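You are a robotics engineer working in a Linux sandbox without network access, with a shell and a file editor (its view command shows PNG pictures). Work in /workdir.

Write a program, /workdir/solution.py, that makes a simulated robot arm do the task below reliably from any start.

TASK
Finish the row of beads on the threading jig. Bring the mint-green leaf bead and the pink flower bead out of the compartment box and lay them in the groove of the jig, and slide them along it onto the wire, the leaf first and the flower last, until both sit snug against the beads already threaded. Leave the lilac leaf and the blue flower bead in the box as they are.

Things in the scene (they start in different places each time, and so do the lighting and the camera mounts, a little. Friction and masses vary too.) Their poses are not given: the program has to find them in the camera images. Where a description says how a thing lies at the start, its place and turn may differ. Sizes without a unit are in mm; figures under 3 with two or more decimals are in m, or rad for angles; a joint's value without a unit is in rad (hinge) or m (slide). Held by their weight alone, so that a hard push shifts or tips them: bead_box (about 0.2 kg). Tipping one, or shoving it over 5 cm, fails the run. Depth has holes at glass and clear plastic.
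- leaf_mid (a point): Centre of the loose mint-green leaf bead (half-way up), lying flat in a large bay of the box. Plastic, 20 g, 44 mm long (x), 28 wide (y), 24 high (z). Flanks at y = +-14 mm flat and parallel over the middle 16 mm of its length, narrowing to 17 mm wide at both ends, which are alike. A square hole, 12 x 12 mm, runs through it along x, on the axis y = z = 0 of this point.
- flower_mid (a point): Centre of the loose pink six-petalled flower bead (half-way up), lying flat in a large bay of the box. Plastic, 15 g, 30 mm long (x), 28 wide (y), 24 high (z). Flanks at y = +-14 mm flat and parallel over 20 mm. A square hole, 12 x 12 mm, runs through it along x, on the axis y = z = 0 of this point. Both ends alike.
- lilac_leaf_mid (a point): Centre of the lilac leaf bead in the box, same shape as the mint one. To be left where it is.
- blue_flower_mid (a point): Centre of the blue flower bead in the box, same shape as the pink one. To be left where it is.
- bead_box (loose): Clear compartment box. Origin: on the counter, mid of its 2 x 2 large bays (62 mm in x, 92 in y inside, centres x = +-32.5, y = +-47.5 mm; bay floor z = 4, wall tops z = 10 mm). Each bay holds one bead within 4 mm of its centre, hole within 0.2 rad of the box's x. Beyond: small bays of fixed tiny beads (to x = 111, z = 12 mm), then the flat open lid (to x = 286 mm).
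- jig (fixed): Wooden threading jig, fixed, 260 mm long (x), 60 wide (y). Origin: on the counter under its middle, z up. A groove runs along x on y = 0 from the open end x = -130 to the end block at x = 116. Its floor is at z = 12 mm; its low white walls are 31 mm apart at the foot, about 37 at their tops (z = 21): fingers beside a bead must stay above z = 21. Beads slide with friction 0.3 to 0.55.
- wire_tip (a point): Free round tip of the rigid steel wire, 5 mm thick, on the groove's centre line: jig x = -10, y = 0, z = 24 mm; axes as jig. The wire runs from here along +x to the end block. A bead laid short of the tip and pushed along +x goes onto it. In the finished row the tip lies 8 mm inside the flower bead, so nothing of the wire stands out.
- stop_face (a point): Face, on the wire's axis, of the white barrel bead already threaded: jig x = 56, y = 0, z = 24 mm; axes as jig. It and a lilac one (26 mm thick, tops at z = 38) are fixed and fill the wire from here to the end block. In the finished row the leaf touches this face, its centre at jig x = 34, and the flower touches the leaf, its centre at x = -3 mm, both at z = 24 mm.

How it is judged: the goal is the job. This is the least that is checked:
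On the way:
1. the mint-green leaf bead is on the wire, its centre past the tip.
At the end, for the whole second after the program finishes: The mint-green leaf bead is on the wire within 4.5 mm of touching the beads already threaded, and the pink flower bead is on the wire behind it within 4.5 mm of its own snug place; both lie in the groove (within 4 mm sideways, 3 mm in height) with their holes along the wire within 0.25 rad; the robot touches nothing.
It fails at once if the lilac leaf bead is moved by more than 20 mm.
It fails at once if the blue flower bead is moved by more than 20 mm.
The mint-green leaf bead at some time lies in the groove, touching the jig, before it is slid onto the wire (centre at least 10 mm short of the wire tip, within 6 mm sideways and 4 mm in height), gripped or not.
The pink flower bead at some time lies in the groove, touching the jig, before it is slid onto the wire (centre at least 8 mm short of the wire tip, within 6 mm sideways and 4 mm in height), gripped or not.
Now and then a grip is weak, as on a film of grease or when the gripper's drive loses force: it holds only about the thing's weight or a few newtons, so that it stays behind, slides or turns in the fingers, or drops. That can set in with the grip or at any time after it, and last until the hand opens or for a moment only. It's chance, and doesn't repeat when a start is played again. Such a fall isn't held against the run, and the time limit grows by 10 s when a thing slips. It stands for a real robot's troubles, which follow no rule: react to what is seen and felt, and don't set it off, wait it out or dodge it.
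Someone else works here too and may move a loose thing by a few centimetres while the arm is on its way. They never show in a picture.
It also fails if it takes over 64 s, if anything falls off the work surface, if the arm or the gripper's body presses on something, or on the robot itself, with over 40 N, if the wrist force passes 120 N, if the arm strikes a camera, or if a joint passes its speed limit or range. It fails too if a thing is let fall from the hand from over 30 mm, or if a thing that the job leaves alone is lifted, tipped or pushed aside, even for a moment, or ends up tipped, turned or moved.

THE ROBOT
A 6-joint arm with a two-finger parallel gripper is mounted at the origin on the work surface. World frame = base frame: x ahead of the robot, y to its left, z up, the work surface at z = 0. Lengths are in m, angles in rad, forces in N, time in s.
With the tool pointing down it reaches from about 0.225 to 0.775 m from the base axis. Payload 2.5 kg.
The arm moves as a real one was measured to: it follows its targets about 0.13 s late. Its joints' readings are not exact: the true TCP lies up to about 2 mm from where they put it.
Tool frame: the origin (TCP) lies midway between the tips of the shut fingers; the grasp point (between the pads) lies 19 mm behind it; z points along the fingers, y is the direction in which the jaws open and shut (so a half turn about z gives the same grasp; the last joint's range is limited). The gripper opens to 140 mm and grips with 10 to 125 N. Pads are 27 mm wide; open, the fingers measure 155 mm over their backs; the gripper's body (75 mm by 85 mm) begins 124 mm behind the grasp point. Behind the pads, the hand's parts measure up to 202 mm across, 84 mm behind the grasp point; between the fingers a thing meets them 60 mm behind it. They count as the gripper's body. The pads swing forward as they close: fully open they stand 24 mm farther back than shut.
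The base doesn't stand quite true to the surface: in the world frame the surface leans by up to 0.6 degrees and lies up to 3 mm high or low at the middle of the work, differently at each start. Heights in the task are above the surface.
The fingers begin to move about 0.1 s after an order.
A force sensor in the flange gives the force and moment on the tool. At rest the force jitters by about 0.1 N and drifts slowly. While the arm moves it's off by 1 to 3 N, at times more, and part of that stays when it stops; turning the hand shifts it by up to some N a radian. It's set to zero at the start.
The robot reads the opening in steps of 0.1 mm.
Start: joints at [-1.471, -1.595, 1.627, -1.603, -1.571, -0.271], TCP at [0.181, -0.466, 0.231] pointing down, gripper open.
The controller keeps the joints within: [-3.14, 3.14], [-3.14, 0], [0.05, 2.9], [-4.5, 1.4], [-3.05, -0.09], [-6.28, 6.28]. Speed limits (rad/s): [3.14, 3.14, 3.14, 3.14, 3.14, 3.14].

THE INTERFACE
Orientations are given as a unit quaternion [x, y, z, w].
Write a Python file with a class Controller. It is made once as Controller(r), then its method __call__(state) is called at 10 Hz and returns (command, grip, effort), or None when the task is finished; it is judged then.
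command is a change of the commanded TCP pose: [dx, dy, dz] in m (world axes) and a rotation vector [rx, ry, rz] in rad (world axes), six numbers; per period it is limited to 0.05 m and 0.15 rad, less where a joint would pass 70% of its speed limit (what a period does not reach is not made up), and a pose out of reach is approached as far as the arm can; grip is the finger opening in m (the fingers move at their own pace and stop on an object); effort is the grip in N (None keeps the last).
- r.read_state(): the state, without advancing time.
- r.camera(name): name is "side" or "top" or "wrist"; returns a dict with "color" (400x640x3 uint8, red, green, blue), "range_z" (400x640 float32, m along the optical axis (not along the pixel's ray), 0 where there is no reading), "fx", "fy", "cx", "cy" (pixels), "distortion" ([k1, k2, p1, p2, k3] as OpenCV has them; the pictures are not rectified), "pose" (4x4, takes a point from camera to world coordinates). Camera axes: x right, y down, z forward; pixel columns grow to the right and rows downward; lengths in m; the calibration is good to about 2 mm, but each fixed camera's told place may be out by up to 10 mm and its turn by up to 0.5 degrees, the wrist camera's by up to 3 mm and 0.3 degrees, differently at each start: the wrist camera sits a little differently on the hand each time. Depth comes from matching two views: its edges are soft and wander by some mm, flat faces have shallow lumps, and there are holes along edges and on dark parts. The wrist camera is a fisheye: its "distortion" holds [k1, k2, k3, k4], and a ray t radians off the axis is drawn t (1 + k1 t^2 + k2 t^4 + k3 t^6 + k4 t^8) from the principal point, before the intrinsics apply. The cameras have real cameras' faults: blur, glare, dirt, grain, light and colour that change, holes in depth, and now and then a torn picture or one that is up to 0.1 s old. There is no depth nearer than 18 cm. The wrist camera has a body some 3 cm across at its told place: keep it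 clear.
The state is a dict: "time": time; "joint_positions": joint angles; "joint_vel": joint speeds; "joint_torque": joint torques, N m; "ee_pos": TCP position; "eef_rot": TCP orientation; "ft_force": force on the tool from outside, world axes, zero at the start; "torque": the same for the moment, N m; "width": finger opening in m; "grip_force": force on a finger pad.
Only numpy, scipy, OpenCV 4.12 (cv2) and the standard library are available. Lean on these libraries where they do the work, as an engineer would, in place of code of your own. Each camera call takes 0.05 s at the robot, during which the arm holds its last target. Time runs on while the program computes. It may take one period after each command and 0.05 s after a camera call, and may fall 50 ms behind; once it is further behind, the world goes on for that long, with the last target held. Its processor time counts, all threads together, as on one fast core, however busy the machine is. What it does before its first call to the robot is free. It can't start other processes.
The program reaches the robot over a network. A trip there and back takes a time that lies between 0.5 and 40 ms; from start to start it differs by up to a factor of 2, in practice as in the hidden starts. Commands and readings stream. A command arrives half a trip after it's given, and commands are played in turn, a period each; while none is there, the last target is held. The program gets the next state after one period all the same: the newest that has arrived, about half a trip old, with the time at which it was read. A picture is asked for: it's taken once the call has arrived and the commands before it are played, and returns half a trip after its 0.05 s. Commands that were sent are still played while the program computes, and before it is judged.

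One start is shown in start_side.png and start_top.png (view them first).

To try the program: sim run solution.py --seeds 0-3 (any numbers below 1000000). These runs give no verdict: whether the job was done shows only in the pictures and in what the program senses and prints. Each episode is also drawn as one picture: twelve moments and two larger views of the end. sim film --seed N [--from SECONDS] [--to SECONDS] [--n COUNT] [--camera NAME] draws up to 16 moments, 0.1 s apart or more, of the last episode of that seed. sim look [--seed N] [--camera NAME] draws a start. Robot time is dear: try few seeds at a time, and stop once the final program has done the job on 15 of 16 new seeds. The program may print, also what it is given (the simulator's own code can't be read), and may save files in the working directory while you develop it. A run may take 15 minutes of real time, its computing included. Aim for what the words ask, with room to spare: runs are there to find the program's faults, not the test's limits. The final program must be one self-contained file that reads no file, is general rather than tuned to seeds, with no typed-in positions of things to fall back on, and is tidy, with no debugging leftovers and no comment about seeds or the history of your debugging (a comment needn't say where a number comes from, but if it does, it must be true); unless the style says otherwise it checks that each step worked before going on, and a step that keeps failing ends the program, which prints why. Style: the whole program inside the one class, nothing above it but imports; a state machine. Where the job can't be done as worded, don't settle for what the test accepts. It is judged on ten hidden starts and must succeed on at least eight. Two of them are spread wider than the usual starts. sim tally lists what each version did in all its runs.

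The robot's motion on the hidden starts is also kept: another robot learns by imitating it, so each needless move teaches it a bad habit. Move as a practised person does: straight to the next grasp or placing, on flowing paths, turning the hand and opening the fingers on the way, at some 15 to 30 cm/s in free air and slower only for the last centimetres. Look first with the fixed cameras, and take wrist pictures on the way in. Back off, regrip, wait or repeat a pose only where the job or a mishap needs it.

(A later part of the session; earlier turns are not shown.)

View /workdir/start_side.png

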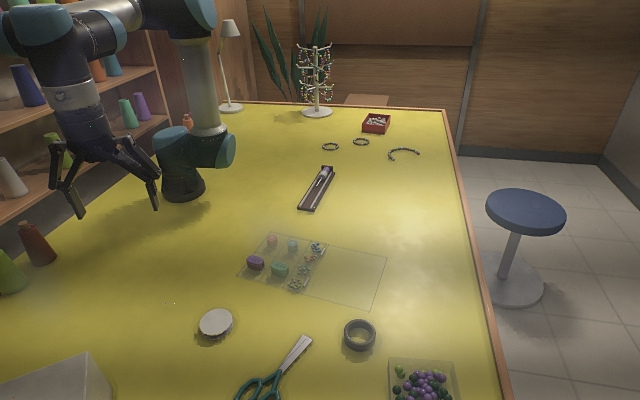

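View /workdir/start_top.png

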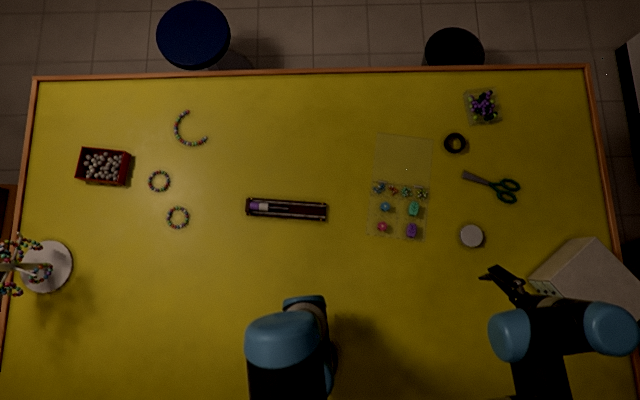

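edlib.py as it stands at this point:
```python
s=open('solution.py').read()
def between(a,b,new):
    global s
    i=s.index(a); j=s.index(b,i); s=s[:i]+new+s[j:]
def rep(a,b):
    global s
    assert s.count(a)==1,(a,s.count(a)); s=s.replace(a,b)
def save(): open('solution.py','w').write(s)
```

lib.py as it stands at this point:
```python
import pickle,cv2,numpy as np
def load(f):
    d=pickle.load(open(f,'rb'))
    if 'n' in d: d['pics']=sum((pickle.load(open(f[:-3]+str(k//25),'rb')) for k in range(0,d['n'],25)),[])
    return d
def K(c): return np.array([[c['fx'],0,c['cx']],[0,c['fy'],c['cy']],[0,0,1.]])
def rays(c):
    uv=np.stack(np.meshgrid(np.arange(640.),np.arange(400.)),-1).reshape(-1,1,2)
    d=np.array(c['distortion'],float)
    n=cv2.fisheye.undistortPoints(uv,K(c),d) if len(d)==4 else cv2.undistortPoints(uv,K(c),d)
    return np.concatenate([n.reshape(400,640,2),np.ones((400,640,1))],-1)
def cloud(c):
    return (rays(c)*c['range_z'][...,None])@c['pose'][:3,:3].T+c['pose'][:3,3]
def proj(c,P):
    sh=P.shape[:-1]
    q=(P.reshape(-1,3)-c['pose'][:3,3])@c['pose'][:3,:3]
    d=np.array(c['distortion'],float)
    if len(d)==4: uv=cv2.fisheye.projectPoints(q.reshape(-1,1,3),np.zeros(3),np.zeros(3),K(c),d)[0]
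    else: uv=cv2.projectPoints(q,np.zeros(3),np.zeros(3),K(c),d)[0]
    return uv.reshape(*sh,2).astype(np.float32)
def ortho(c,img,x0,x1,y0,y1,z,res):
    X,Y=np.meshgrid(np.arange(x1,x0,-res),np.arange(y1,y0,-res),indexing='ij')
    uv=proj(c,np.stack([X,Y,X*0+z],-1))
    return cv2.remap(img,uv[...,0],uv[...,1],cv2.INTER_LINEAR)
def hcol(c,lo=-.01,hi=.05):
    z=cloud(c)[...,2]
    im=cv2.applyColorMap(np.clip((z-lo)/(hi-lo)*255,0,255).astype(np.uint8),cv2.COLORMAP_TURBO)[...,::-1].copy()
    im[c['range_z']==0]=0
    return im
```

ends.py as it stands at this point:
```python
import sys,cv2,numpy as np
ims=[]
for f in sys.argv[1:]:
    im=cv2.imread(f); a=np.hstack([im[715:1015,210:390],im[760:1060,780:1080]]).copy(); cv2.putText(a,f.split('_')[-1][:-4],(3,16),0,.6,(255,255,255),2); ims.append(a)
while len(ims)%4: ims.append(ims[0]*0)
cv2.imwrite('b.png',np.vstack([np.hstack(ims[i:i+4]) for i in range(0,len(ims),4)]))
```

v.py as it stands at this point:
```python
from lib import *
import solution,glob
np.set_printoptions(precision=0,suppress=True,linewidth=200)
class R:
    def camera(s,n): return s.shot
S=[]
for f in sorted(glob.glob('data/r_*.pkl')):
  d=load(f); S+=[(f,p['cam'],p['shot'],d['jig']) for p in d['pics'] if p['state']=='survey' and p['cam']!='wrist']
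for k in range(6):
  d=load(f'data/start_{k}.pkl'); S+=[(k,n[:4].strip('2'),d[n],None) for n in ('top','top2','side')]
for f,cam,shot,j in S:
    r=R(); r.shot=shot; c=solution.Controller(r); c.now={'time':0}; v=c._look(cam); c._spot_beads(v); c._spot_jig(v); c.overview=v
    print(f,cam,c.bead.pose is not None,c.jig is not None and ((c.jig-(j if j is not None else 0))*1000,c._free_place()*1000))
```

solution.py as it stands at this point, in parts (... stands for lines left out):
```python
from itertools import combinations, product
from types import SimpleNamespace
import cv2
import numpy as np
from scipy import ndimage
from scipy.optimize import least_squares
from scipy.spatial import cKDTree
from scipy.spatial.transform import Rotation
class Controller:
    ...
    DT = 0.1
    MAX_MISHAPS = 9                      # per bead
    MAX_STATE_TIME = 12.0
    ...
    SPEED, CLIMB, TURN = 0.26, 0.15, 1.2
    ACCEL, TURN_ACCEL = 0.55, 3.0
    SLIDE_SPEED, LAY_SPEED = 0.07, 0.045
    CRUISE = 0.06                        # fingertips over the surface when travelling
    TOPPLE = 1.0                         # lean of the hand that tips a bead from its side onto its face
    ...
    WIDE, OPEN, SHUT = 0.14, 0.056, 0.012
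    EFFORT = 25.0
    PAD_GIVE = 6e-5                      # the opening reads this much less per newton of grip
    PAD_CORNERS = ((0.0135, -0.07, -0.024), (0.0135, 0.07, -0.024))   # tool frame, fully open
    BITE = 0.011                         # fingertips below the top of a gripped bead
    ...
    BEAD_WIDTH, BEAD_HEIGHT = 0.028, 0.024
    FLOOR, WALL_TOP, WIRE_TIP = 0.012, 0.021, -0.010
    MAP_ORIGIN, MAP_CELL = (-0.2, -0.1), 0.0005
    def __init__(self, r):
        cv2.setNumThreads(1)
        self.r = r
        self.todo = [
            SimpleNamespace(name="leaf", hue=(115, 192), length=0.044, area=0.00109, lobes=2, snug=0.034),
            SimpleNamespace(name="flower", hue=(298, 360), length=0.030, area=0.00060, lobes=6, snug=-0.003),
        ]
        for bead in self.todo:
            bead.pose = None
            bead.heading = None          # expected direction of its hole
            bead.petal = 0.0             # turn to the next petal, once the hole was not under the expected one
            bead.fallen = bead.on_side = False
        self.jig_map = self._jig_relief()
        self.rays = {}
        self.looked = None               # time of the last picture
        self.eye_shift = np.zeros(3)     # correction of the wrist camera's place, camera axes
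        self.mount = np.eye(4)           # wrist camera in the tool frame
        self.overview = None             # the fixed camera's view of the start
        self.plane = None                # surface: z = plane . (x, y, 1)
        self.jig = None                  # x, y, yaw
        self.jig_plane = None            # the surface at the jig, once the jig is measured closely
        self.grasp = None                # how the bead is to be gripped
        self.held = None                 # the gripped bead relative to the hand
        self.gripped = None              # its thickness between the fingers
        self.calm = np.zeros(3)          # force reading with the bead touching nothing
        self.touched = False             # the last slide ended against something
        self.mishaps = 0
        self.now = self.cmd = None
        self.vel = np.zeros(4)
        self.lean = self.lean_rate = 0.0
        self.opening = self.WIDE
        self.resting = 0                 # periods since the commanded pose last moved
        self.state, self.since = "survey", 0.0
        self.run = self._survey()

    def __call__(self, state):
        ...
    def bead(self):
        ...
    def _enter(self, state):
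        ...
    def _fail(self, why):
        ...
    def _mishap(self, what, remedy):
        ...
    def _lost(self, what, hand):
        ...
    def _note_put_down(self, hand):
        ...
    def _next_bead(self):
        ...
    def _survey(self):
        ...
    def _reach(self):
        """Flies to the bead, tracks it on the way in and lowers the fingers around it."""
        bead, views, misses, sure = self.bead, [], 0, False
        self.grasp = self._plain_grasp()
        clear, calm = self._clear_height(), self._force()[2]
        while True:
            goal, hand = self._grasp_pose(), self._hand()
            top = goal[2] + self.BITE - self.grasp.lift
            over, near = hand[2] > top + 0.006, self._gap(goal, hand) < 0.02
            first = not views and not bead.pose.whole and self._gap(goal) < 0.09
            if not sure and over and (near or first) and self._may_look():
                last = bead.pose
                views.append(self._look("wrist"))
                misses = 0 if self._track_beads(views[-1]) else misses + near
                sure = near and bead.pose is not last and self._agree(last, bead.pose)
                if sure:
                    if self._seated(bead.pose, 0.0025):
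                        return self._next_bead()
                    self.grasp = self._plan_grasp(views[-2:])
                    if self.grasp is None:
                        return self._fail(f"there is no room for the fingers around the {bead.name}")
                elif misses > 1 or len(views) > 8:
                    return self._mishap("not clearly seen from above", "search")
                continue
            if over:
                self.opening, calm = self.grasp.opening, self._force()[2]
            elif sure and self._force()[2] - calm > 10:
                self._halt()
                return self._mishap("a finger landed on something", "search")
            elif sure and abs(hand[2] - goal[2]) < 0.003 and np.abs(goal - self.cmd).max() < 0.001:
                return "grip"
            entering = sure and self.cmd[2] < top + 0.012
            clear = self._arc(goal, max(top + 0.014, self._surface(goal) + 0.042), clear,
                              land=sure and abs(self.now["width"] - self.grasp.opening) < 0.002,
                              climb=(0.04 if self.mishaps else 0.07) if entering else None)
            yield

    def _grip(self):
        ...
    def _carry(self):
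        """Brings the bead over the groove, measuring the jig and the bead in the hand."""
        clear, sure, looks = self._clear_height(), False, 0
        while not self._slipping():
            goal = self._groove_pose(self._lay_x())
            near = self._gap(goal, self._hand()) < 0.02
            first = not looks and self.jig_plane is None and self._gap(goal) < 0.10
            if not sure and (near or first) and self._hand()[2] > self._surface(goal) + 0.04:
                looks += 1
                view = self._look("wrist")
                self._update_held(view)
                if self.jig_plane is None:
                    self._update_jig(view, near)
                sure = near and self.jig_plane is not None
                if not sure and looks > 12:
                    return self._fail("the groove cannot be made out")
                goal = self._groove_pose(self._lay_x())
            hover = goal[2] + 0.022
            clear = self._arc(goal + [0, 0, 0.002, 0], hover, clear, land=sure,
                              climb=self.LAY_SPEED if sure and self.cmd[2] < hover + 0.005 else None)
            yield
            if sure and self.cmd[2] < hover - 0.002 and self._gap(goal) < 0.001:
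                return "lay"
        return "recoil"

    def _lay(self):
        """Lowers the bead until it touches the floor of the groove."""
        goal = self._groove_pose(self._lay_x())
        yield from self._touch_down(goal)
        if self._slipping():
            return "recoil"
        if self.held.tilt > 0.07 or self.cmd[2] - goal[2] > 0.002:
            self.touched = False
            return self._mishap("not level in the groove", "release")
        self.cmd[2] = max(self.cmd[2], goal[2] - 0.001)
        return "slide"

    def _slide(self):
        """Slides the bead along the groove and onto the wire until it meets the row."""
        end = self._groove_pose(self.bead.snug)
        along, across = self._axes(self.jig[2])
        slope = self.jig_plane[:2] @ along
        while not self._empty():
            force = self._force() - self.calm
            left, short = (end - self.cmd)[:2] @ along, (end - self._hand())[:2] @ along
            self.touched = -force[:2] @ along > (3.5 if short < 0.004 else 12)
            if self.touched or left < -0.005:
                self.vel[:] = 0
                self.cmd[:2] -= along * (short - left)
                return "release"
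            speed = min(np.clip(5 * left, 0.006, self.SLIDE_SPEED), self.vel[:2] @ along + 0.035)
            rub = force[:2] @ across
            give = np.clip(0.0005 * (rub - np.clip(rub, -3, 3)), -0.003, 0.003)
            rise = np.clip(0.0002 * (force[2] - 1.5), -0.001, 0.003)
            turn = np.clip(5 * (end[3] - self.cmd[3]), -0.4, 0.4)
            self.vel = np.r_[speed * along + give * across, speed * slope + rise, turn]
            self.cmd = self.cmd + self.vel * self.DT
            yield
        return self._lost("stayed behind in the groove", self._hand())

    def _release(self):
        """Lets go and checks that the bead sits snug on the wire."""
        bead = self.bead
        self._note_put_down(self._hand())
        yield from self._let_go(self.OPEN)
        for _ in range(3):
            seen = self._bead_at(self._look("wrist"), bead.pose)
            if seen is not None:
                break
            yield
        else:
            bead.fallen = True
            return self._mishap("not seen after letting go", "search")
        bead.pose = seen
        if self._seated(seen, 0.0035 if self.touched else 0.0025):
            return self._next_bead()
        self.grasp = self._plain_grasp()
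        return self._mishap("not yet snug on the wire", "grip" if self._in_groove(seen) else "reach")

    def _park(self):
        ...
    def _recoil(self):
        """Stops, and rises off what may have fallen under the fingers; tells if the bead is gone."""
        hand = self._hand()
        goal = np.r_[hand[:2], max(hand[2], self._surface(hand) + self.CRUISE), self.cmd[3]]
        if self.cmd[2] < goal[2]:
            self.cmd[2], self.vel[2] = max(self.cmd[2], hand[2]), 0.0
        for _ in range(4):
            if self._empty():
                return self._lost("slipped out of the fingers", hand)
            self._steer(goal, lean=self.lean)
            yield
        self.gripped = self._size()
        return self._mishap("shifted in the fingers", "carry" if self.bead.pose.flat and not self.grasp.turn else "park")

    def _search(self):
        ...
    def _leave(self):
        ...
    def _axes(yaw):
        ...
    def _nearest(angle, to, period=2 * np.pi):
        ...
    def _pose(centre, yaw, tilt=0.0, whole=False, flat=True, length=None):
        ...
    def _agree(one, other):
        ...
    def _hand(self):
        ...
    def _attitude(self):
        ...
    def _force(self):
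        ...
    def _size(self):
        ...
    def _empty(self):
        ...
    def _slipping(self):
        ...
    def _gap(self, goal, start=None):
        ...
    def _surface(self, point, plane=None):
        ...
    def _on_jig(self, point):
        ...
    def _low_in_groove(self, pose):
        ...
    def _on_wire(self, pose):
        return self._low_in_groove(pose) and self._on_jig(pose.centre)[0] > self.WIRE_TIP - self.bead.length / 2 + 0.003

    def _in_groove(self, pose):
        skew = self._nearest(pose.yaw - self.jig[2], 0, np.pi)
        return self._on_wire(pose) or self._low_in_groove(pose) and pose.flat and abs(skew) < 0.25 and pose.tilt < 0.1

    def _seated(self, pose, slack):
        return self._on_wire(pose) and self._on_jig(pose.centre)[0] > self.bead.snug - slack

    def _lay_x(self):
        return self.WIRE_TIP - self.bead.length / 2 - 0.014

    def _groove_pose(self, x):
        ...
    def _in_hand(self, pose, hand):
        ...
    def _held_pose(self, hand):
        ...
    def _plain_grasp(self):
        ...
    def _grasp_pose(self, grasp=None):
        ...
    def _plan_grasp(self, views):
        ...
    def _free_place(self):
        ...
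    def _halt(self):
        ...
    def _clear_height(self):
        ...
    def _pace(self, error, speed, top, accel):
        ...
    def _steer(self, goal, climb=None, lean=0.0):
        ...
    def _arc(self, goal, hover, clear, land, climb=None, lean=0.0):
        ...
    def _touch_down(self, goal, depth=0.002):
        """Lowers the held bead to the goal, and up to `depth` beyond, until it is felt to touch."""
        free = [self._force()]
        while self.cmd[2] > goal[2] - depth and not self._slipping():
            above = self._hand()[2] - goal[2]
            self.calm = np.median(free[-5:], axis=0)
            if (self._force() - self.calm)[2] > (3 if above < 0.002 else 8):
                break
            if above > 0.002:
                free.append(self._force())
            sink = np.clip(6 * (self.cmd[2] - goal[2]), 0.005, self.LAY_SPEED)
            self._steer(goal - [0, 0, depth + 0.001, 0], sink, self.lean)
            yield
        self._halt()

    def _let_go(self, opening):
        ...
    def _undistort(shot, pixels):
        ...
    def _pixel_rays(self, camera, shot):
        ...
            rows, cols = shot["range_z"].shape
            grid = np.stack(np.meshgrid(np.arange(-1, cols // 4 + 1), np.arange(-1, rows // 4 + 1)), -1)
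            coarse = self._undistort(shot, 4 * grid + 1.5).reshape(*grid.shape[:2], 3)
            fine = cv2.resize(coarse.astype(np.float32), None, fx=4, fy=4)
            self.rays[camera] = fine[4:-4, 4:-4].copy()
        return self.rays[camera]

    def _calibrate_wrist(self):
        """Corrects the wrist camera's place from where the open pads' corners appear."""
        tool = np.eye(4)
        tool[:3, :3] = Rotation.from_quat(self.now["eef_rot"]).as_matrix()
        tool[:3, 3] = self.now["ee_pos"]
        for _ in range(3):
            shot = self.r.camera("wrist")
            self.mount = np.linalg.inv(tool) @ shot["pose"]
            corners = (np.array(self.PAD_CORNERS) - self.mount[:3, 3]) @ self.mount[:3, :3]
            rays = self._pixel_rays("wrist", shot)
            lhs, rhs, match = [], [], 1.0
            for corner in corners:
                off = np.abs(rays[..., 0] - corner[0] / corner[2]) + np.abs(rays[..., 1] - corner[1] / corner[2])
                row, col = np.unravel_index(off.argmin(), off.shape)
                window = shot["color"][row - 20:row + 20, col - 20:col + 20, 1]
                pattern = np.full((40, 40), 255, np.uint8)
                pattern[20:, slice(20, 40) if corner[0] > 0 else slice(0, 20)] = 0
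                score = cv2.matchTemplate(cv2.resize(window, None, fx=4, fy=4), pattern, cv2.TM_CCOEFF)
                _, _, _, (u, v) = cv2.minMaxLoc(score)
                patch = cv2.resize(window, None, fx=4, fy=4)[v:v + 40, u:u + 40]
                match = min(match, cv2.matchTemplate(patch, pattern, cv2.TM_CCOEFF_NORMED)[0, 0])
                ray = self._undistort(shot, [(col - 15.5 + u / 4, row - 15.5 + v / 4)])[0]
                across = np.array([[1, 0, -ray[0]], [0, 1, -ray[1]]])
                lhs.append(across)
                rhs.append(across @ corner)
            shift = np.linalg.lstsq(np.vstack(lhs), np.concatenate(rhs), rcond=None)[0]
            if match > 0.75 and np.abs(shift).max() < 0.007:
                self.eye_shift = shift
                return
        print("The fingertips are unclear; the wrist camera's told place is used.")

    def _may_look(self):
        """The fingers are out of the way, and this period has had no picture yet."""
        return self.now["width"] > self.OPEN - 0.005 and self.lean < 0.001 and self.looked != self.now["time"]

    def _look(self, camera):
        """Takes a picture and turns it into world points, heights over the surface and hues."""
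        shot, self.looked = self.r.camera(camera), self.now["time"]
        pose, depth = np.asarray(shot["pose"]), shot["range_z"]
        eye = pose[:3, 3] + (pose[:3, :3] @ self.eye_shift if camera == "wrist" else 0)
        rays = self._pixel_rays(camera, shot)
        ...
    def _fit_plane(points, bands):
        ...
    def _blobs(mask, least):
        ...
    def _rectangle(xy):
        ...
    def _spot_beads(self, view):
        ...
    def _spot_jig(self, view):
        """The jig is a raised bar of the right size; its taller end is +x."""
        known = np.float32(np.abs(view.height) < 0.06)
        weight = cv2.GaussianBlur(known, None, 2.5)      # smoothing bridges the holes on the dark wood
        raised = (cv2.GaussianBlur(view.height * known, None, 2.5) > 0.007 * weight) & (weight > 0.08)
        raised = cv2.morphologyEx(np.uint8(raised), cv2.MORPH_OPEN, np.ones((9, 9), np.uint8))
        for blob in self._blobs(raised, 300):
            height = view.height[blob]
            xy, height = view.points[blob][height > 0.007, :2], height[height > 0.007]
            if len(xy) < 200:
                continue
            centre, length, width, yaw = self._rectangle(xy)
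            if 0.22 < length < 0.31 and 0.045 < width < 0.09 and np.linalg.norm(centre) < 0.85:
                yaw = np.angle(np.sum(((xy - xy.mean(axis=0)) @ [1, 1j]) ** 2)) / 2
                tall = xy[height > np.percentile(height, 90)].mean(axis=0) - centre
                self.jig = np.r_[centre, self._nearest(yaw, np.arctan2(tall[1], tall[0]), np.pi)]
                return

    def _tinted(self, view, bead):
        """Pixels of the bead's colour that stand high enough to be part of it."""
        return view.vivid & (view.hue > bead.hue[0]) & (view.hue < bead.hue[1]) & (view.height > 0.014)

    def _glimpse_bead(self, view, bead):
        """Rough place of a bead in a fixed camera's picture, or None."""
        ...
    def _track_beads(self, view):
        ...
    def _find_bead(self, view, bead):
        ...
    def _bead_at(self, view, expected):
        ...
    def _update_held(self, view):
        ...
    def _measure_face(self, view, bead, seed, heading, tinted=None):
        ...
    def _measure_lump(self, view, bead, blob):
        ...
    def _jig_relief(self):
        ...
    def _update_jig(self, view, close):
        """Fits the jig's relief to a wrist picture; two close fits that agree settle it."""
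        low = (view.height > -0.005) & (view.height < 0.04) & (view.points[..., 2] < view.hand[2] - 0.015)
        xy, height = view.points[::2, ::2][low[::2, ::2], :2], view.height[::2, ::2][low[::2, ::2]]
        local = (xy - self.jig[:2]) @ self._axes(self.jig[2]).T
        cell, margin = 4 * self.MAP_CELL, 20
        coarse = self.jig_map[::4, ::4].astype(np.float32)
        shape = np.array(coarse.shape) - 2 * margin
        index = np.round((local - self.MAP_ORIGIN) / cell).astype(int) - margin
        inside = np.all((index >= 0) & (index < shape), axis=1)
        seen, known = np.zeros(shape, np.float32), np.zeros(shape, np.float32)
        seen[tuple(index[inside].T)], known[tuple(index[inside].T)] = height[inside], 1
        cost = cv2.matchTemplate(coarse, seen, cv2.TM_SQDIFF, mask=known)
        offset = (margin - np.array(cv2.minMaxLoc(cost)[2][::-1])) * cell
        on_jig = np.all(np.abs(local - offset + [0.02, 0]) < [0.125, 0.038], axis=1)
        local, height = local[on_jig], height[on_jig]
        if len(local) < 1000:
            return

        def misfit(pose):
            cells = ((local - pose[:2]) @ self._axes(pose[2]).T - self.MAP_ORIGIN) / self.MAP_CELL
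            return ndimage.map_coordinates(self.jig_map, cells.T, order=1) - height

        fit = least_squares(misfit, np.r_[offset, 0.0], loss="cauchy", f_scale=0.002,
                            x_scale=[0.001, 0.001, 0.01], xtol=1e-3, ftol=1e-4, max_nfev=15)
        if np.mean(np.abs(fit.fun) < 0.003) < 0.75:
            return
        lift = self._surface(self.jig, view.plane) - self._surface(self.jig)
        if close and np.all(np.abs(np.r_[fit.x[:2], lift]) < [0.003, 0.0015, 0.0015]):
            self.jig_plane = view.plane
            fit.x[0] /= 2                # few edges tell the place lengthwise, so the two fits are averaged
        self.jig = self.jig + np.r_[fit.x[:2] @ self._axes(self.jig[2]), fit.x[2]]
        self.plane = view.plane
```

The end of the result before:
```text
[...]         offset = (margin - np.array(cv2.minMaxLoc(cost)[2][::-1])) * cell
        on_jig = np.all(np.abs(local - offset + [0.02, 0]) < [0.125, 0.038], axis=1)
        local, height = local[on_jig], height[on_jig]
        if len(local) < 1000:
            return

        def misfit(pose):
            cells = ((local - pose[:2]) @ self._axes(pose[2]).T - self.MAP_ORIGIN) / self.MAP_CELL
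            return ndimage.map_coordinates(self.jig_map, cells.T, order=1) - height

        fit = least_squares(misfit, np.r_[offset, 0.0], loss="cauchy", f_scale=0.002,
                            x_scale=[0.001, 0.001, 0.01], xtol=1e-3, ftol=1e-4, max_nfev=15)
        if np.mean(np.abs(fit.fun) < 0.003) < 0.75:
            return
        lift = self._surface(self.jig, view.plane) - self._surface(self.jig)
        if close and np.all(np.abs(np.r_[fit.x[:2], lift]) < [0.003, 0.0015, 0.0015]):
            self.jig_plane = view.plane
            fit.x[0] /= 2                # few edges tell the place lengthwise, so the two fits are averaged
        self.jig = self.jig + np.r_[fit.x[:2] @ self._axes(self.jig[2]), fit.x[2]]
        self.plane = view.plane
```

```bash
cd /workdir; cat > ed.py <<'E'
from edlib import *
rep('''        self.touched = False             # the last slide ended against something
''','')
rep('''            self.touched = False
''','')
rep('self._seated(seen, 0.0035 if self.touched else 0.0025)','self._seated(seen)')
rep('self._seated(bead.pose, 0.0025)','self._seated(bead.pose)')
rep('def _seated(self, pose, slack)','def _seated(self, pose)')
rep('self.bead.snug - slack','self.bead.snug - 0.0025')
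rep('''        slope = self.jig_plane[:2] @ along
''','''        slope, drag = self.jig_plane[:2] @ along, [0.0]
''')
rep('''            self.touched = -force[:2] @ along > (3.5 if short < 0.004 else 12)
            if self.touched or left < -0.005:
''','''            push = -force[:2] @ along
            if short > 0.0015:
                drag.append(push)
            if push > 12 or short <= 0.0015 and push - np.median(drag[-5:]) > 3.5 or left < -0.0045:
''')
rep('> (3 if above < 0.002 else 8):','> (3 if above < 0.0006 else 8):')
rep('''            hover = goal[2] + 0.022
''','''            hover = max(goal[2] + 0.022, self._surface(goal) + 0.045)
''')
rep('hover - 0.002 and self._gap(goal) < 0.001:','hover - 0.002 and self._gap(goal) < 0.001 and abs(goal[3] - self.cmd[3]) < 0.05:')
rep('''        return self._mishap("shifted in the fingers", "carry" if self.bead.pose.flat and not self.grasp.turn else "park")''',
'''        by_flanks = self.bead.pose.flat and not self.grasp.turn
        return self._mishap("shifted in the fingers", "carry" if by_flanks else "park")''')
between('    def _calibrate_wrist(self)','    def _may_look(self)','''    def _calibrate_wrist(self):
        """Corrects the wrist camera's place from the open pads' corners, once two pictures agree."""
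        tool = np.eye(4)
        tool[:3, :3] = Rotation.from_quat(self.now["eef_rot"]).as_matrix()
        tool[:3, 3] = self.now["ee_pos"]
        shifts = []
        for _ in range(5):
            shot = self.r.camera("wrist")
            self.mount = np.linalg.inv(tool) @ shot["pose"]
            corners = (np.array(self.PAD_CORNERS) - self.mount[:3, 3]) @ self.mount[:3, :3]
            rays = [self._corner_ray(shot, corner) for corner in corners]
            if any(ray is None for ray in rays):
                continue
            across = np.array([[[1, 0, -ray[0]], [0, 1, -ray[1]]] for ray in rays])
            shift = np.linalg.lstsq(np.vstack(across), (across @ corners[..., None]).ravel(), rcond=None)[0]
            for earlier in shifts:
                if np.linalg.norm(shift - earlier) < 0.001 and np.abs(shift).max() < 0.007:
                    self.eye_shift = (shift + earlier) / 2
                    return
            shifts.append(shift)
        print("The fingertips are unclear; the wrist camera's told place is used.")

    def _corner_ray(self, shot, corner):
        """The ray on which a pad's dark corner appears, near where it should be, or None."""
        rays = self._pixel_rays("wrist", shot)
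        off = np.abs(rays[..., 0] - corner[0] / corner[2]) + np.abs(rays[..., 1] - corner[1] / corner[2])
        row, col = np.unravel_index(off.argmin(), off.shape)
        window = cv2.resize(shot["color"][row - 20:row + 20, col - 20:col + 20, 1], None, fx=4, fy=4)
        pattern = np.full((40, 40), 255, np.uint8)
        pattern[20:, slice(20, 40) if corner[0] > 0 else slice(0, 20)] = 0
        u, v = cv2.minMaxLoc(cv2.matchTemplate(window, pattern, cv2.TM_CCOEFF))[3]
        if cv2.matchTemplate(window[v:v + 40, u:u + 40], pattern, cv2.TM_CCOEFF_NORMED)[0, 0] < 0.75:
            return None
        return self._undistort(shot, [(col - 15.5 + u / 4, row - 15.5 + v / 4)])[0]

''')
between('        for blob in self._blobs(raised, 300)','    def _tinted(self','''        least = 0.07
        for blob in self._blobs(raised, 300):
            height = view.height[blob]
            xy, height = view.points[blob][height > 0.007, :2], height[height > 0.007]
            if len(xy) < 200 or np.median(height) > self.WALL_TOP:
                continue
            centre, length, width, _ = self._rectangle(xy)
            misfit = abs(length - 0.265) + 2 * abs(width - 0.065)
            if misfit < least and np.linalg.norm(centre) < 0.85:
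                yaw = np.angle(np.sum(((xy - xy.mean(axis=0)) @ [1, 1j]) ** 2)) / 2
                tall = xy[height > np.percentile(height, 90)].mean(axis=0) - centre
                least, self.jig = misfit, np.r_[centre, self._nearest(yaw, np.arctan2(tall[1], tall[0]), np.pi)]

''')
rep('two close fits that agree settle it.','a close fit that agrees with the last settles it.')
save()
E
python3 ed.py; awk 'length>120{print FILENAME": "FNR": "length}' solution.py; python3 v.py | cut -c1-70 | awk '{print $1,$2,$3,$4,$5,$6,$7}' | column -c 200; python3 - <<'E'
from lib import *
import solution,glob
class R:
    def camera(s,n): return s.shot
for f in sorted(glob.glob('data/r_*.pkl')):
    d=load(f); p=[q for q in d['pics'] if q['cam']=='wrist'][0]; r=R(); r.shot=p['shot']; c=solution.Controller(r); c.now=p['now']; c._calibrate_wrist(); print(np.abs(c.eye_shift-d['eye']).max().round(6),end=' ')
E
python3 -m pyflakes solution.py 2>&1 | head -3; sed -n 312,470p solution.py
```

```text
0.0 0.0 0.0 0.0 0.0 0.0 0.0 0.0 0.0 0.0 0.0 0.0 0.0 0.0 0.0             return self._fail("there is no free place to set the bead down")
        lean = 0.0 if self.bead.pose.flat else self.TOPPLE
        below = held.below * np.cos(lean) + (self.BEAD_HEIGHT / 2 - held.ahead) * np.sin(lean)
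        yaw = np.arctan2(xy[1], xy[0]) + np.pi / 2 if lean else self.cmd[3]      # leaning sideways suits the arm
        goal = np.r_[xy, self._surface(xy) + below, yaw]
        hover, clear = self._surface(xy) + 0.05, self._clear_height()
        while max(self._gap(goal), abs(goal[3] - self.cmd[3]), abs(lean - self.lean)) > 0.001:
            if self._slipping():
                return "recoil"
            clear = self._arc(goal, hover, clear, land=False, lean=lean if self.cmd[2] > hover - 0.005 else 0.0)
            yield
        yield from self._touch_down(goal + [0, 0, 0.002, 0], depth=0.006)
        if self._slipping():
            return "recoil"
        self._note_put_down(self._hand())
        if lean and self.gripped > self.BEAD_WIDTH + 0.001:      # it is held by its ends
            self.bead.heading += np.pi / 2
        yield from self._let_go(self.OPEN)
        while self.lean > 0.001:
            self._steer(np.r_[xy, hover, goal[3]])
            yield
        return "reach"

    def _recoil(self):
        """Stops, and rises off what may have fallen under the fingers; tells if the bead is gone."""
        hand = self._hand()
        goal = np.r_[hand[:2], max(hand[2], self._surface(hand) + self.CRUISE), self.cmd[3]]
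        if self.cmd[2] < goal[2]:
            self.cmd[2], self.vel[2] = max(self.cmd[2], hand[2]), 0.0
        for _ in range(4):
            if self._empty():
                return self._lost("slipped out of the fingers", hand)
            self._steer(goal, lean=self.lean)
            yield
        self.gripped = self._size()
        by_flanks = self.bead.pose.flat and not self.grasp.turn
        return self._mishap("shifted in the fingers", "carry" if by_flanks else "park")

    def _search(self):
        """Looks for a lost bead: from over its last known place, then from farther off."""
        bead = self.bead
        place, clear = bead.pose.centre, self._clear_height()
        for back, height in ((0.0, self.CRUISE), (0.07, 0.16)):
            xy = place[:2] - back * self._axes(self.cmd[3])[0]
            goal = np.r_[xy, self._surface(xy) + height, self.cmd[3]]
            cameras, tick = ["wrist", "side", "top"], 0
            while cameras:
                if self._hand()[2] > self._surface(self.cmd) + 0.035:
                    self.opening = self.OPEN
                clear = self._arc(goal, goal[2], clear, land=False)
                yield
                tick += 1
                arrived = np.linalg.norm((goal - self._hand())[:3]) < 0.01
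                if self._may_look() and (arrived or tick % 3 == 0):
                    camera = cameras.pop(0) if arrived else "wrist"
                    view = self._look(camera)
                    seen = self._find_bead(view, bead) if camera == "wrist" else self._glimpse_bead(view, bead)
                    if seen is not None and (seen.whole or self._gap(seen.centre, place) > 0.01):
                        bead.pose = seen
                        return "reach"
        return self._fail(f"the {bead.name} is nowhere to be seen in a pose that can be gripped")

    def _leave(self):
        """Lifts the hand clear of the finished row."""
        goal = self.cmd + [0, 0, 0.05, 0]
        while goal[2] - self._hand()[2] > 0.003:
            self._steer(goal)
            yield
        print("Both beads are on the wire.")
        return "done"

    # ---------------------------------------------------------------- geometry

    @staticmethod
    def _axes(yaw):
        """Rows: the unit vectors along and across a heading."""
        return np.array([[np.cos(yaw), np.sin(yaw)], [-np.sin(yaw), np.cos(yaw)]])

    @staticmethod
    def _nearest(angle, to, period=2 * np.pi):
        return angle - period * np.round((angle - to) / period)

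    @staticmethod
    def _pose(centre, yaw, tilt=0.0, whole=False, flat=True, length=None):
        """A bead's pose. It is `whole` if nothing of the bead was hidden, `flat` if it lies on a face."""
        return SimpleNamespace(centre=centre, yaw=yaw, tilt=tilt, whole=whole, flat=flat, length=length)

    @staticmethod
    def _agree(one, other):
        return (one.whole and other.whole and one.flat == other.flat
                and np.linalg.norm(one.centre - other.centre) < 0.003)

    def _hand(self):
        jaw = Rotation.from_quat(self.now["eef_rot"]).as_matrix()[:, 1]
        yaw = np.arctan2(jaw[0], -jaw[1])
        return np.r_[self.now["ee_pos"], yaw if self.cmd is None else self._nearest(yaw, self.cmd[3])]

    def _attitude(self):
        return Rotation.from_euler("ZY", [self.cmd[3], -self.lean])

    def _force(self):
        return np.asarray(self.now["ft_force"])

    def _size(self):
        """Thickness of what the fingers hold."""
        return self.now["width"] + self.PAD_GIVE * self.now["grip_force"]

    def _empty(self):
        return self.now["width"] < self.SHUT + 0.003

    def _slipping(self):
        return self._empty() or self.now["grip_force"] < 0.5 and abs(self._size() - self.gripped) > 0.0012

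    def _gap(self, goal, start=None):
        """Level distance to the goal, by default from the commanded pose."""
        return np.linalg.norm(goal[:2] - (self.cmd if start is None else start)[:2])

    def _surface(self, point, plane=None):
        return (self.plane if plane is None else plane) @ np.r_[point[:2], 1.0]

    def _on_jig(self, point):
        return (point[..., :2] - self.jig[:2]) @ self._axes(self.jig[2]).T

    def _low_in_groove(self, pose):
        if self.jig_plane is None:
            return False
        x, y = self._on_jig(pose.centre)
        rise = pose.centre[2] - self._surface(pose.centre, self.jig_plane) - self.FLOOR - self.BEAD_HEIGHT / 2
        return -0.12 < x < 0.04 and abs(y) < 0.004 and rise < 0.005

    def _on_wire(self, pose):
        return self._low_in_groove(pose) and self._on_jig(pose.centre)[0] > self.WIRE_TIP - self.bead.length / 2 + 0.003

    def _in_groove(self, pose):
        skew = self._nearest(pose.yaw - self.jig[2], 0, np.pi)
        return self._on_wire(pose) or self._low_in_groove(pose) and pose.flat and abs(skew) < 0.25 and pose.tilt < 0.1

    def _seated(self, pose):
        return self._on_wire(pose) and self._on_jig(pose.centre)[0] > self.bead.snug - 0.0025

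    def _lay_x(self):
        return self.WIRE_TIP - self.bead.length / 2 - 0.014

    def _groove_pose(self, x):
        """The hand's pose with the held bead on the floor of the groove at jig x."""
        xy = self.jig[:2] + (x - self.held.ahead) * self._axes(self.jig[2])[0]
        z = self._surface(xy, self.jig_plane) + self.FLOOR + self.held.below
        return np.r_[xy, z, self.jig[2]]

    def _in_hand(self, pose, hand):
        """Where a bead's centre is ahead of and under the fingertips, and its lowest point below them."""
        ahead = self._axes(hand[3])[0] @ (pose.centre - hand[:3])[:2]
        drop = hand[2] - pose.centre[2]
        height = self.BEAD_HEIGHT if pose.flat else self.BEAD_WIDTH
        below = drop + (height + self.bead.length * np.sin(max(pose.tilt - 0.02, 0))) / 2
        return SimpleNamespace(ahead=ahead, drop=drop, below=below, tilt=pose.tilt)

    def _held_pose(self, hand):
        centre = hand[:3] + np.r_[self.held.ahead * self._axes(hand[3])[0], -self.held.drop]
bash: column: command not found
```

```bash
cd /workdir; python3 v.py | grep -c "top True (array"; python3 v.py | grep False; sim run solution.py --seeds 100-107
```

```text
29
1 side False (array([ 499.,  117., 1389.]), array([405., -81.]))
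2 side True False
seed 100: ran (17.23 s)
  peaks (forces smoothed over 0.04 s; joint_speed as a share of its limit): {'wrist_N': 8.58, 'joint_speed': 0.51}
  printed:
    Both beads are on the wire.
seed 101: ran (19.77 s)
  peaks (forces smoothed over 0.04 s; joint_speed as a share of its limit): {'wrist_N': 9.51, 'joint_speed': 0.17}
  printed:
    Both beads are on the wire.
seed 102: ran (17.55 s)
  peaks (forces smoothed over 0.04 s; joint_speed as a share of its limit): {'wrist_N': 6.44, 'joint_speed': 0.3}
  printed:
    Both beads are on the wire.
seed 103: ran (18.67 s)
  peaks (forces smoothed over 0.04 s; joint_speed as a share of its limit): {'wrist_N': 10.78, 'joint_speed': 0.45}
  printed:
    Both beads are on the wire.
seed 104: ran (17.08 s)
  peaks (forces smoothed over 0.04 s; joint_speed as a share of its limit): {'wrist_N': 7.3, 'joint_speed': 0.5}
  printed:
    Both beads are on the wire.
seed 105: ran (17.64 s)
  peaks (forces smoothed over 0.04 s; joint_speed as a share of its limit): {'wrist_N': 12.84, 'joint_speed': 0.49}
  printed:
    Both beads are on the wire.
seed 106: ran (18.26 s)
  peaks (forces smoothed over 0.04 s; joint_speed as a share of its limit): {'wrist_N': 39.35, 'joint_speed': 0.26}
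  printed:
    5.5 s, leaf: not level in the groove.
    5.8 s, leaf: not yet snug on the wire.
    Both beads are on the wire.
seed 107: ran (18.83 s)
  peaks (forces smoothed over 0.04 s; joint_speed as a share of its limit): {'wrist_N': 14.03, 'joint_speed': 0.21}
  printed:
    Both beads are on the wire.
seed 100 drawn, picture: /workdir/pics/film_41_100.png
seed 101 drawn, picture: /workdir/pics/film_41_101.png
seed 102 drawn, picture: /workdir/pics/film_41_102.png
seed 103 drawn, picture: /workdir/pics/film_41_103.png
seed 104 drawn, picture: /workdir/pics/film_41_104.png
seed 105 drawn, picture: /workdir/pics/film_41_105.png
seed 106 drawn, picture: /workdir/pics/film_41_106.png
seed 107 drawn, picture: /workdir/pics/film_41_107.png
8 run
```

```bash
cd /workdir; python3 ends.py pics/film_41_10[0-7].png; sim film --seed 106 --from 3.8 --to 6.8 --n 16 --camera wrist
```

View /workdir/b.png

```text
picture: /workdir/pics/part_2_106.png
```

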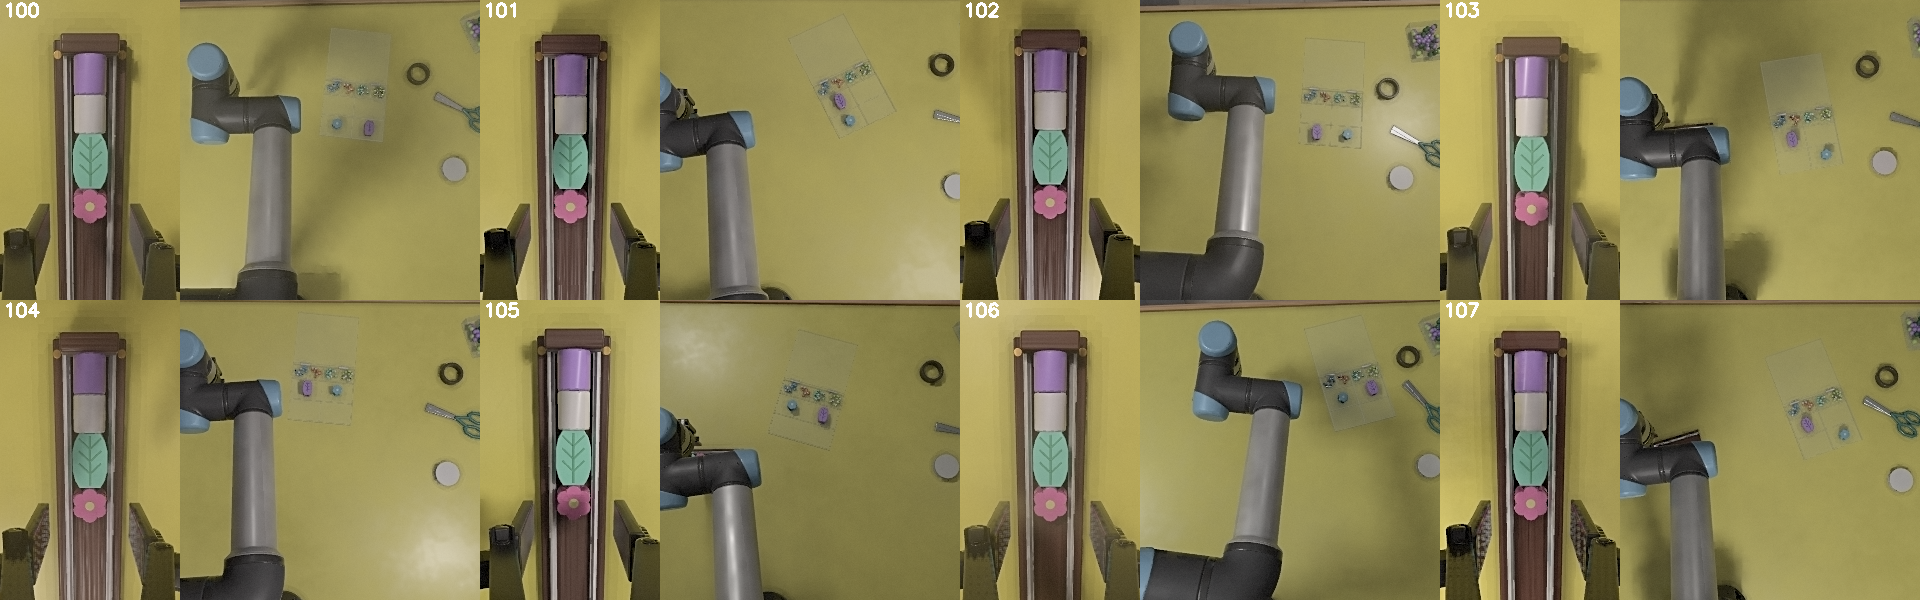

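View /workdir/pics/part_2_106.png

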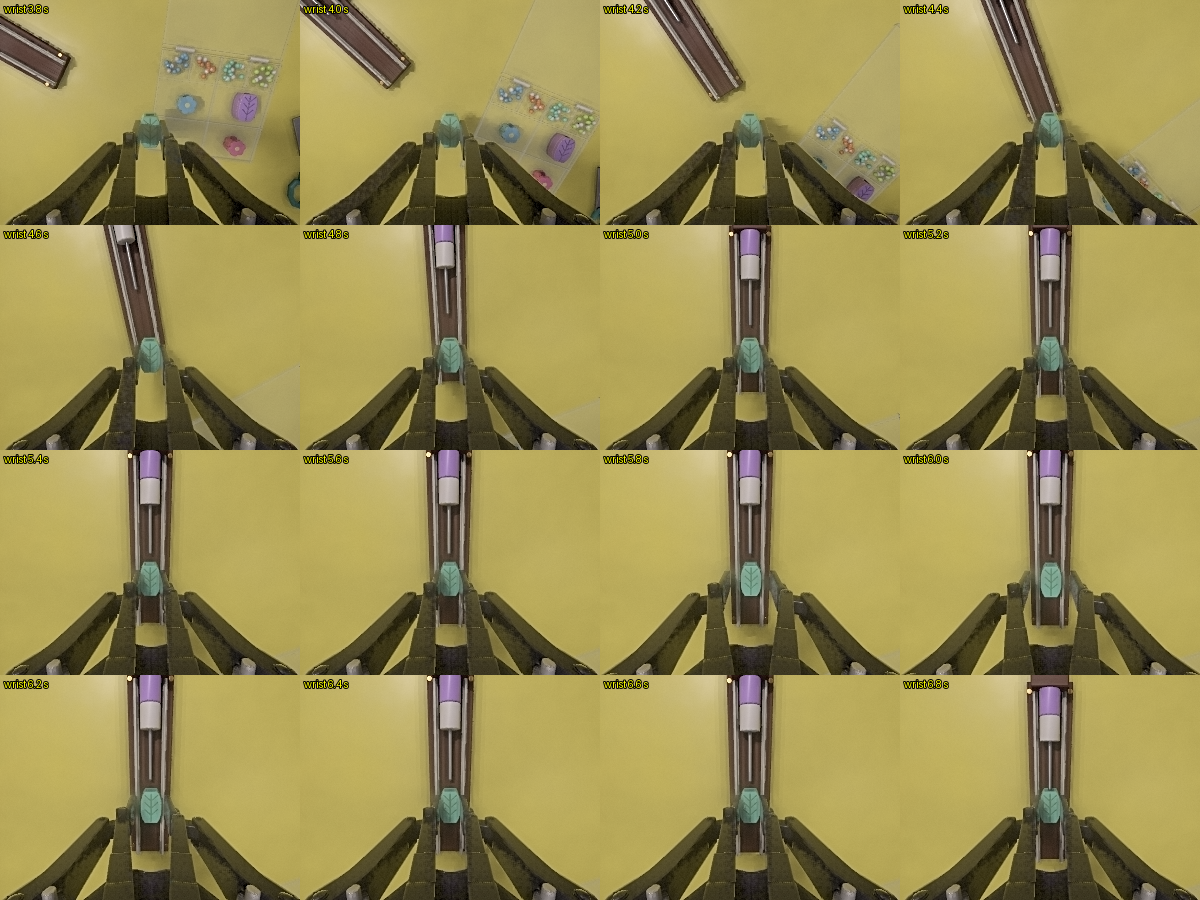

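```bash
cd /workdir; cat solution.py devtail.py > dev.py; sim run dev.py --seeds 106-106 | tee o.txt; python3 an.py $(grep -o 'tag [0-9]*' o.txt | cut -c5-) 4 6.3 | cut -c1-140; sim run solution.py --seeds 108-115
```

```text
seed 106: ran (18.72 s)
  peaks (forces smoothed over 0.04 s; joint_speed as a share of its limit): {'wrist_N': 6.88, 'joint_speed': 0.26}
  printed:
    Both beads are on the wire.
    tag 77547 eye [-1.7  0.3  2.7]  reach@0.0 grip@2.7 carry@3.1 lay@5.0 slide@5.8 release@7.7 reach@7.8 grip@10.9 carry@11.3 lay@13.6 slide@14.7 release@16.4 leave@16.6 done@17.3
seed 106 drawn, picture: /workdir/pics/film_42_106.png
1 run
4.02 carry   cmd [-179.8   -6.2   61.1] 0.88 ee [-240.2   -7.4   61.5] F [-4.2  1.2  0.8] w 26.5 g 25 cpu 0
4.12 carry   cmd [-153.8   -5.9   60.9] 0.99 ee [-214.2   -7.0   61.3] F [-3.6  3.3 -0.4] w 26.5 g 25 cpu 1
4.22 carry   cmd [-127.8   -5.5   60.7] 1.10 ee [-188.3   -6.7   61.2] F [-6.4  1.1 -1.4] w 26.5 g 25 cpu 0
4.32 carry   cmd [-101.8   -3.8   60.5] 1.21 ee [-162.3   -6.3   60.9] F [-5.4  2.6  1.6] w 26.5 g 25 cpu 75
   4.32 wrist carry AT [-157.0   -6.7   59.8] part yaw 0.97 tilt 0.01 L 44.6 W 0.0 rel [ 1.0  0.0 -1.1] h 59.7
   4.32 JIG [0.5 0.0] 0.002 False
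4.48 carry   cmd [-79.8  -2.3  59.3] 1.30 ee [-129.1   -5.6   60.7] F [-5.7 -0.4 -1.1] w 26.5 g 25 cpu 1
4.58 carry   cmd [-63.2  -1.2  54.5] 1.36 ee [-109.3   -4.5   60.4] F [-5.0  0.4 -0.8] w 26.5 g 25 cpu 0
4.68 carry   cmd [-52.2  -0.5  50.8] 1.39 ee [-87.6  -3.1  59.3] F [-5.0  0.1  0.2] w 26.5 g 25 cpu 1
4.78 carry   cmd [-46.6  -0.1  48.4] 1.39 ee [-69.6  -1.8  55.9] F [-5.1  0.9 -0.7] w 26.5 g 25 cpu 0
4.88 carry   cmd [-46.8   0.0  43.9] 1.39 ee [-56.7  -0.8  52.2] F [-2.8 -0.2 -0.2] w 26.5 g 25 cpu 90
   4.88 wrist carry AT [-54.3  -0.7  50.5] part yaw 1.37 tilt 0.02 L 45.2 W 0.0 rel [ 0.8 -0.0 -1.1] h 50.5
   4.88 JIG [0.0 0.0] 0.000 True
5.05 lay     cmd [-46.8   0.0  39.4] 1.39 ee [-47.5  -0.1  48.4] F [-4.7 -0.1  0.9] w 26.5 g 25 cpu 0
5.15 lay     cmd [-46.8   0.0  34.9] 1.39 ee [-46.9  -0.1  45.1] F [-4.5 -0.3  0.5] w 26.5 g 25 cpu 0
5.25 lay     cmd [-46.8   0.0  30.4] 1.39 ee [-46.9  -0.0  40.8] F [-4.3  0.8  0.5] w 26.5 g 25 cpu 0
5.35 lay     cmd [-46.8   0.0  27.2] 1.39 ee [-46.8  -0.0  36.4] F [-4.0 -0.1 -0.1] w 26.5 g 25 cpu 0
5.45 lay     cmd [-46.8   0.0  26.0] 1.39 ee [-46.8   0.0  32.0] F [-5.0  0.4 -0.7] w 26.5 g 25 cpu 0
5.55 lay     cmd [-46.8   0.0  25.5] 1.39 ee [-46.8   0.1  28.5] F [-3.9  0.2 -0.5] w 26.5 g 25 cpu 0
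5.65 lay     cmd [-46.8   0.0  25.0] 1.39 ee [-46.8   0.1  26.6] F [-4.6  0.0  0.2] w 26.5 g 25 cpu 0
5.75 lay     cmd [-46.8   0.0  24.5] 1.39 ee [-46.8   0.0  25.7] F [-3.9  0.2  0.3] w 26.5 g 25 cpu 0
5.85 slide   cmd [-43.3   0.0  25.2] 1.39 ee [-46.8   0.0  25.2] F [-4.0  1.0  3.8] w 26.5 g 25 cpu 0
5.95 slide   cmd [-36.3   0.0  25.3] 1.39 ee [-46.6  -0.2  25.1] F [-6.0  0.1  4.4] w 26.5 g 25 cpu 0
6.05 slide   cmd [-29.3   0.0  25.2] 1.39 ee [-44.0  -0.1  25.2] F [-5.9  0.0  0.3] w 26.5 g 25 cpu 0
6.15 slide   cmd [-22.3   0.0  25.2] 1.39 ee [-38.3  -0.1  25.2] F [-5.4 -0.6  0.0] w 26.5 g 25 cpu 0
6.25 slide   cmd [-15.3   0.0  25.2] 1.39 ee [-31.6  -0.0  25.2] F [-4.7 -0.5  0.0] w 26.5 g 25 cpu 0
seed 108: ran (17.03 s)
  peaks (forces smoothed over 0.04 s; joint_speed as a share of its limit): {'wrist_N': 11.22, 'joint_speed': 0.4}
  printed:
    Both beads are on the wire.
seed 109: ran (18.4 s)
  peaks (forces smoothed over 0.04 s; joint_speed as a share of its limit): {'wrist_N': 7.64, 'joint_speed': 0.49}
  printed:
    Both beads are on the wire.
seed 110: ran (17.95 s)
  peaks (forces smoothed over 0.04 s; joint_speed as a share of its limit): {'wrist_N': 8.28, 'joint_speed': 0.52}
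  printed:
    Both beads are on the wire.
seed 111: ran (16.96 s)
  peaks (forces smoothed over 0.04 s; joint_speed as a share of its limit): {'wrist_N': 7.52, 'joint_speed': 0.5}
  printed:
    Both beads are on the wire.
seed 112: ran (17.48 s)
  peaks (forces smoothed over 0.04 s; joint_speed as a share of its limit): {'wrist_N': 8.39, 'joint_speed': 0.54}
  printed:
    Both beads are on the wire.
seed 113: ran (17.49 s)
  peaks (forces smoothed over 0.04 s; joint_speed as a share of its limit): {'wrist_N': 11.17, 'joint_speed': 0.2}
  printed:
    Both beads are on the wire.
seed 114: ran (19.25 s)
  peaks (forces smoothed over 0.04 s; joint_speed as a share of its limit): {'wrist_N': 7.1, 'joint_speed': 0.39}
  printed:
    Both beads are on the wire.
seed 115: ran (18.66 s)
  peaks (forces smoothed over 0.04 s; joint_speed as a share of its limit): {'wrist_N': 13.76, 'joint_speed': 0.27}
  printed:
    Both beads are on the wire.
seed 108 drawn, picture: /workdir/pics/film_50_108.png
seed 109 drawn, picture: /workdir/pics/film_50_109.png
seed 110 drawn, picture: /workdir/pics/film_50_110.png
seed 111 drawn, picture: /workdir/pics/film_50_111.png
seed 112 drawn, picture: /workdir/pics/film_50_112.png
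seed 113 drawn, picture: /workdir/pics/film_50_113.png
seed 114 drawn, picture: /workdir/pics/film_50_114.png
seed 115 drawn, picture: /workdir/pics/film_50_115.png
8 run
```

```bash
cd /workdir; python3 ends.py pics/film_50_*.png; sim tally; grep -nE "seed|open\(|pickle" solution.py | grep -v "seeded\|seed\b" ; rm -rf data dev.py hook_*.py probe*.py __pycache__ ed.py edlib.py o.txt; ls
```

View /workdir/b.png

```text
version 1, probe.py: 6 runs, on seeds 0-5; peak wrist force 0 N, highest fall 0 mm, largest shift of a thing to be left alone 0 mm
version 2, probe2.py: 2 runs, on seeds 3-4; peak wrist force 2 N, highest fall 0 mm, largest shift of a thing to be left alone 0 mm
version 3, dev.py: 2 runs, on seeds 0-1; peak wrist force 12 N, highest fall 0 mm, largest shift of a thing to be left alone 0 mm
version 4, dev.py: 3 runs, on seeds 6-8; peak wrist force 115 N, highest fall 33 mm, largest shift of a thing to be left alone 18 mm
version 5, dev.py: 1 runs, on seeds 1; peak wrist force 3 N, highest fall 0 mm, largest shift of a thing to be left alone 0 mm
version 6, dev.py: 8 runs, on seeds 10-17; peak wrist force 14 N, highest fall 0 mm, largest shift of a thing to be left alone 0 mm
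version 7, dev.py: 3 runs, on seeds 6-8; peak wrist force 18 N, highest fall 25 mm, largest shift of a thing to be left alone 13 mm
version 8, dev.py: 2 runs, on seeds 2-3; peak wrist force 13 N, highest fall 1 mm, largest shift of a thing to be left alone 0 mm
version 9, dev.py: 3 runs, on seeds 13-15; peak wrist force 122 N, highest fall 17 mm, largest shift of a thing to be left alone 0 mm
version 10, dev.py: 3 runs, on seeds 13-15; peak wrist force 13 N, highest fall 14 mm, largest shift of a thing to be left alone 0 mm
version 11, solution.py as it stands: 16 runs, on seeds 100-115; peak wrist force 39 N, highest fall 0 mm, largest shift of a thing to be left alone 0 mm
version 12, dev.py: 1 runs, on seeds 106; peak wrist force 7 N, highest fall 0 mm, largest shift of a thing to be left alone 0 mm
a.png
an.py
b.png
coarse.py
devtail.py
ends.py
lib.py
off.py
pics
sheet.py
solution.py
start_side.png
start_top.png
v.py
```

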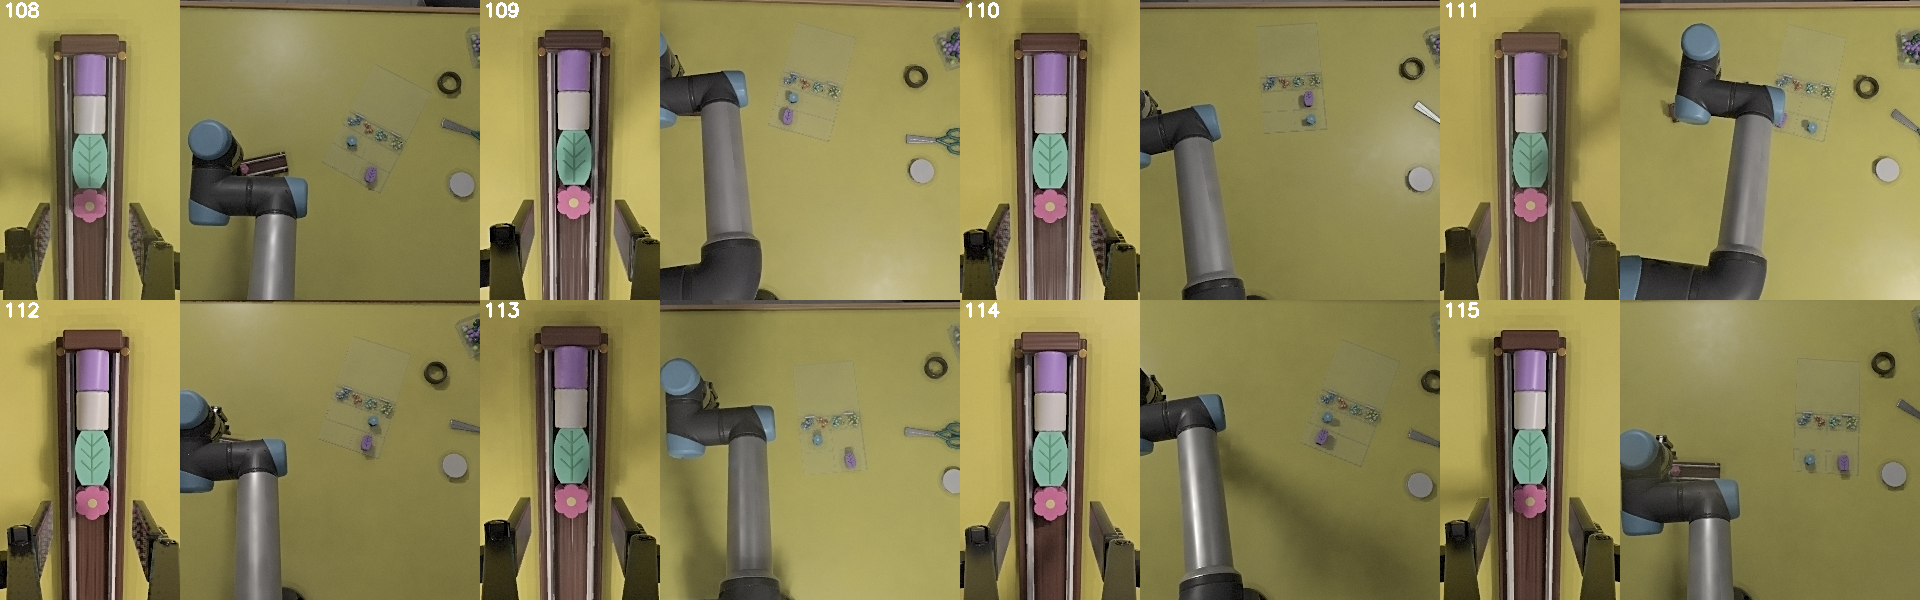

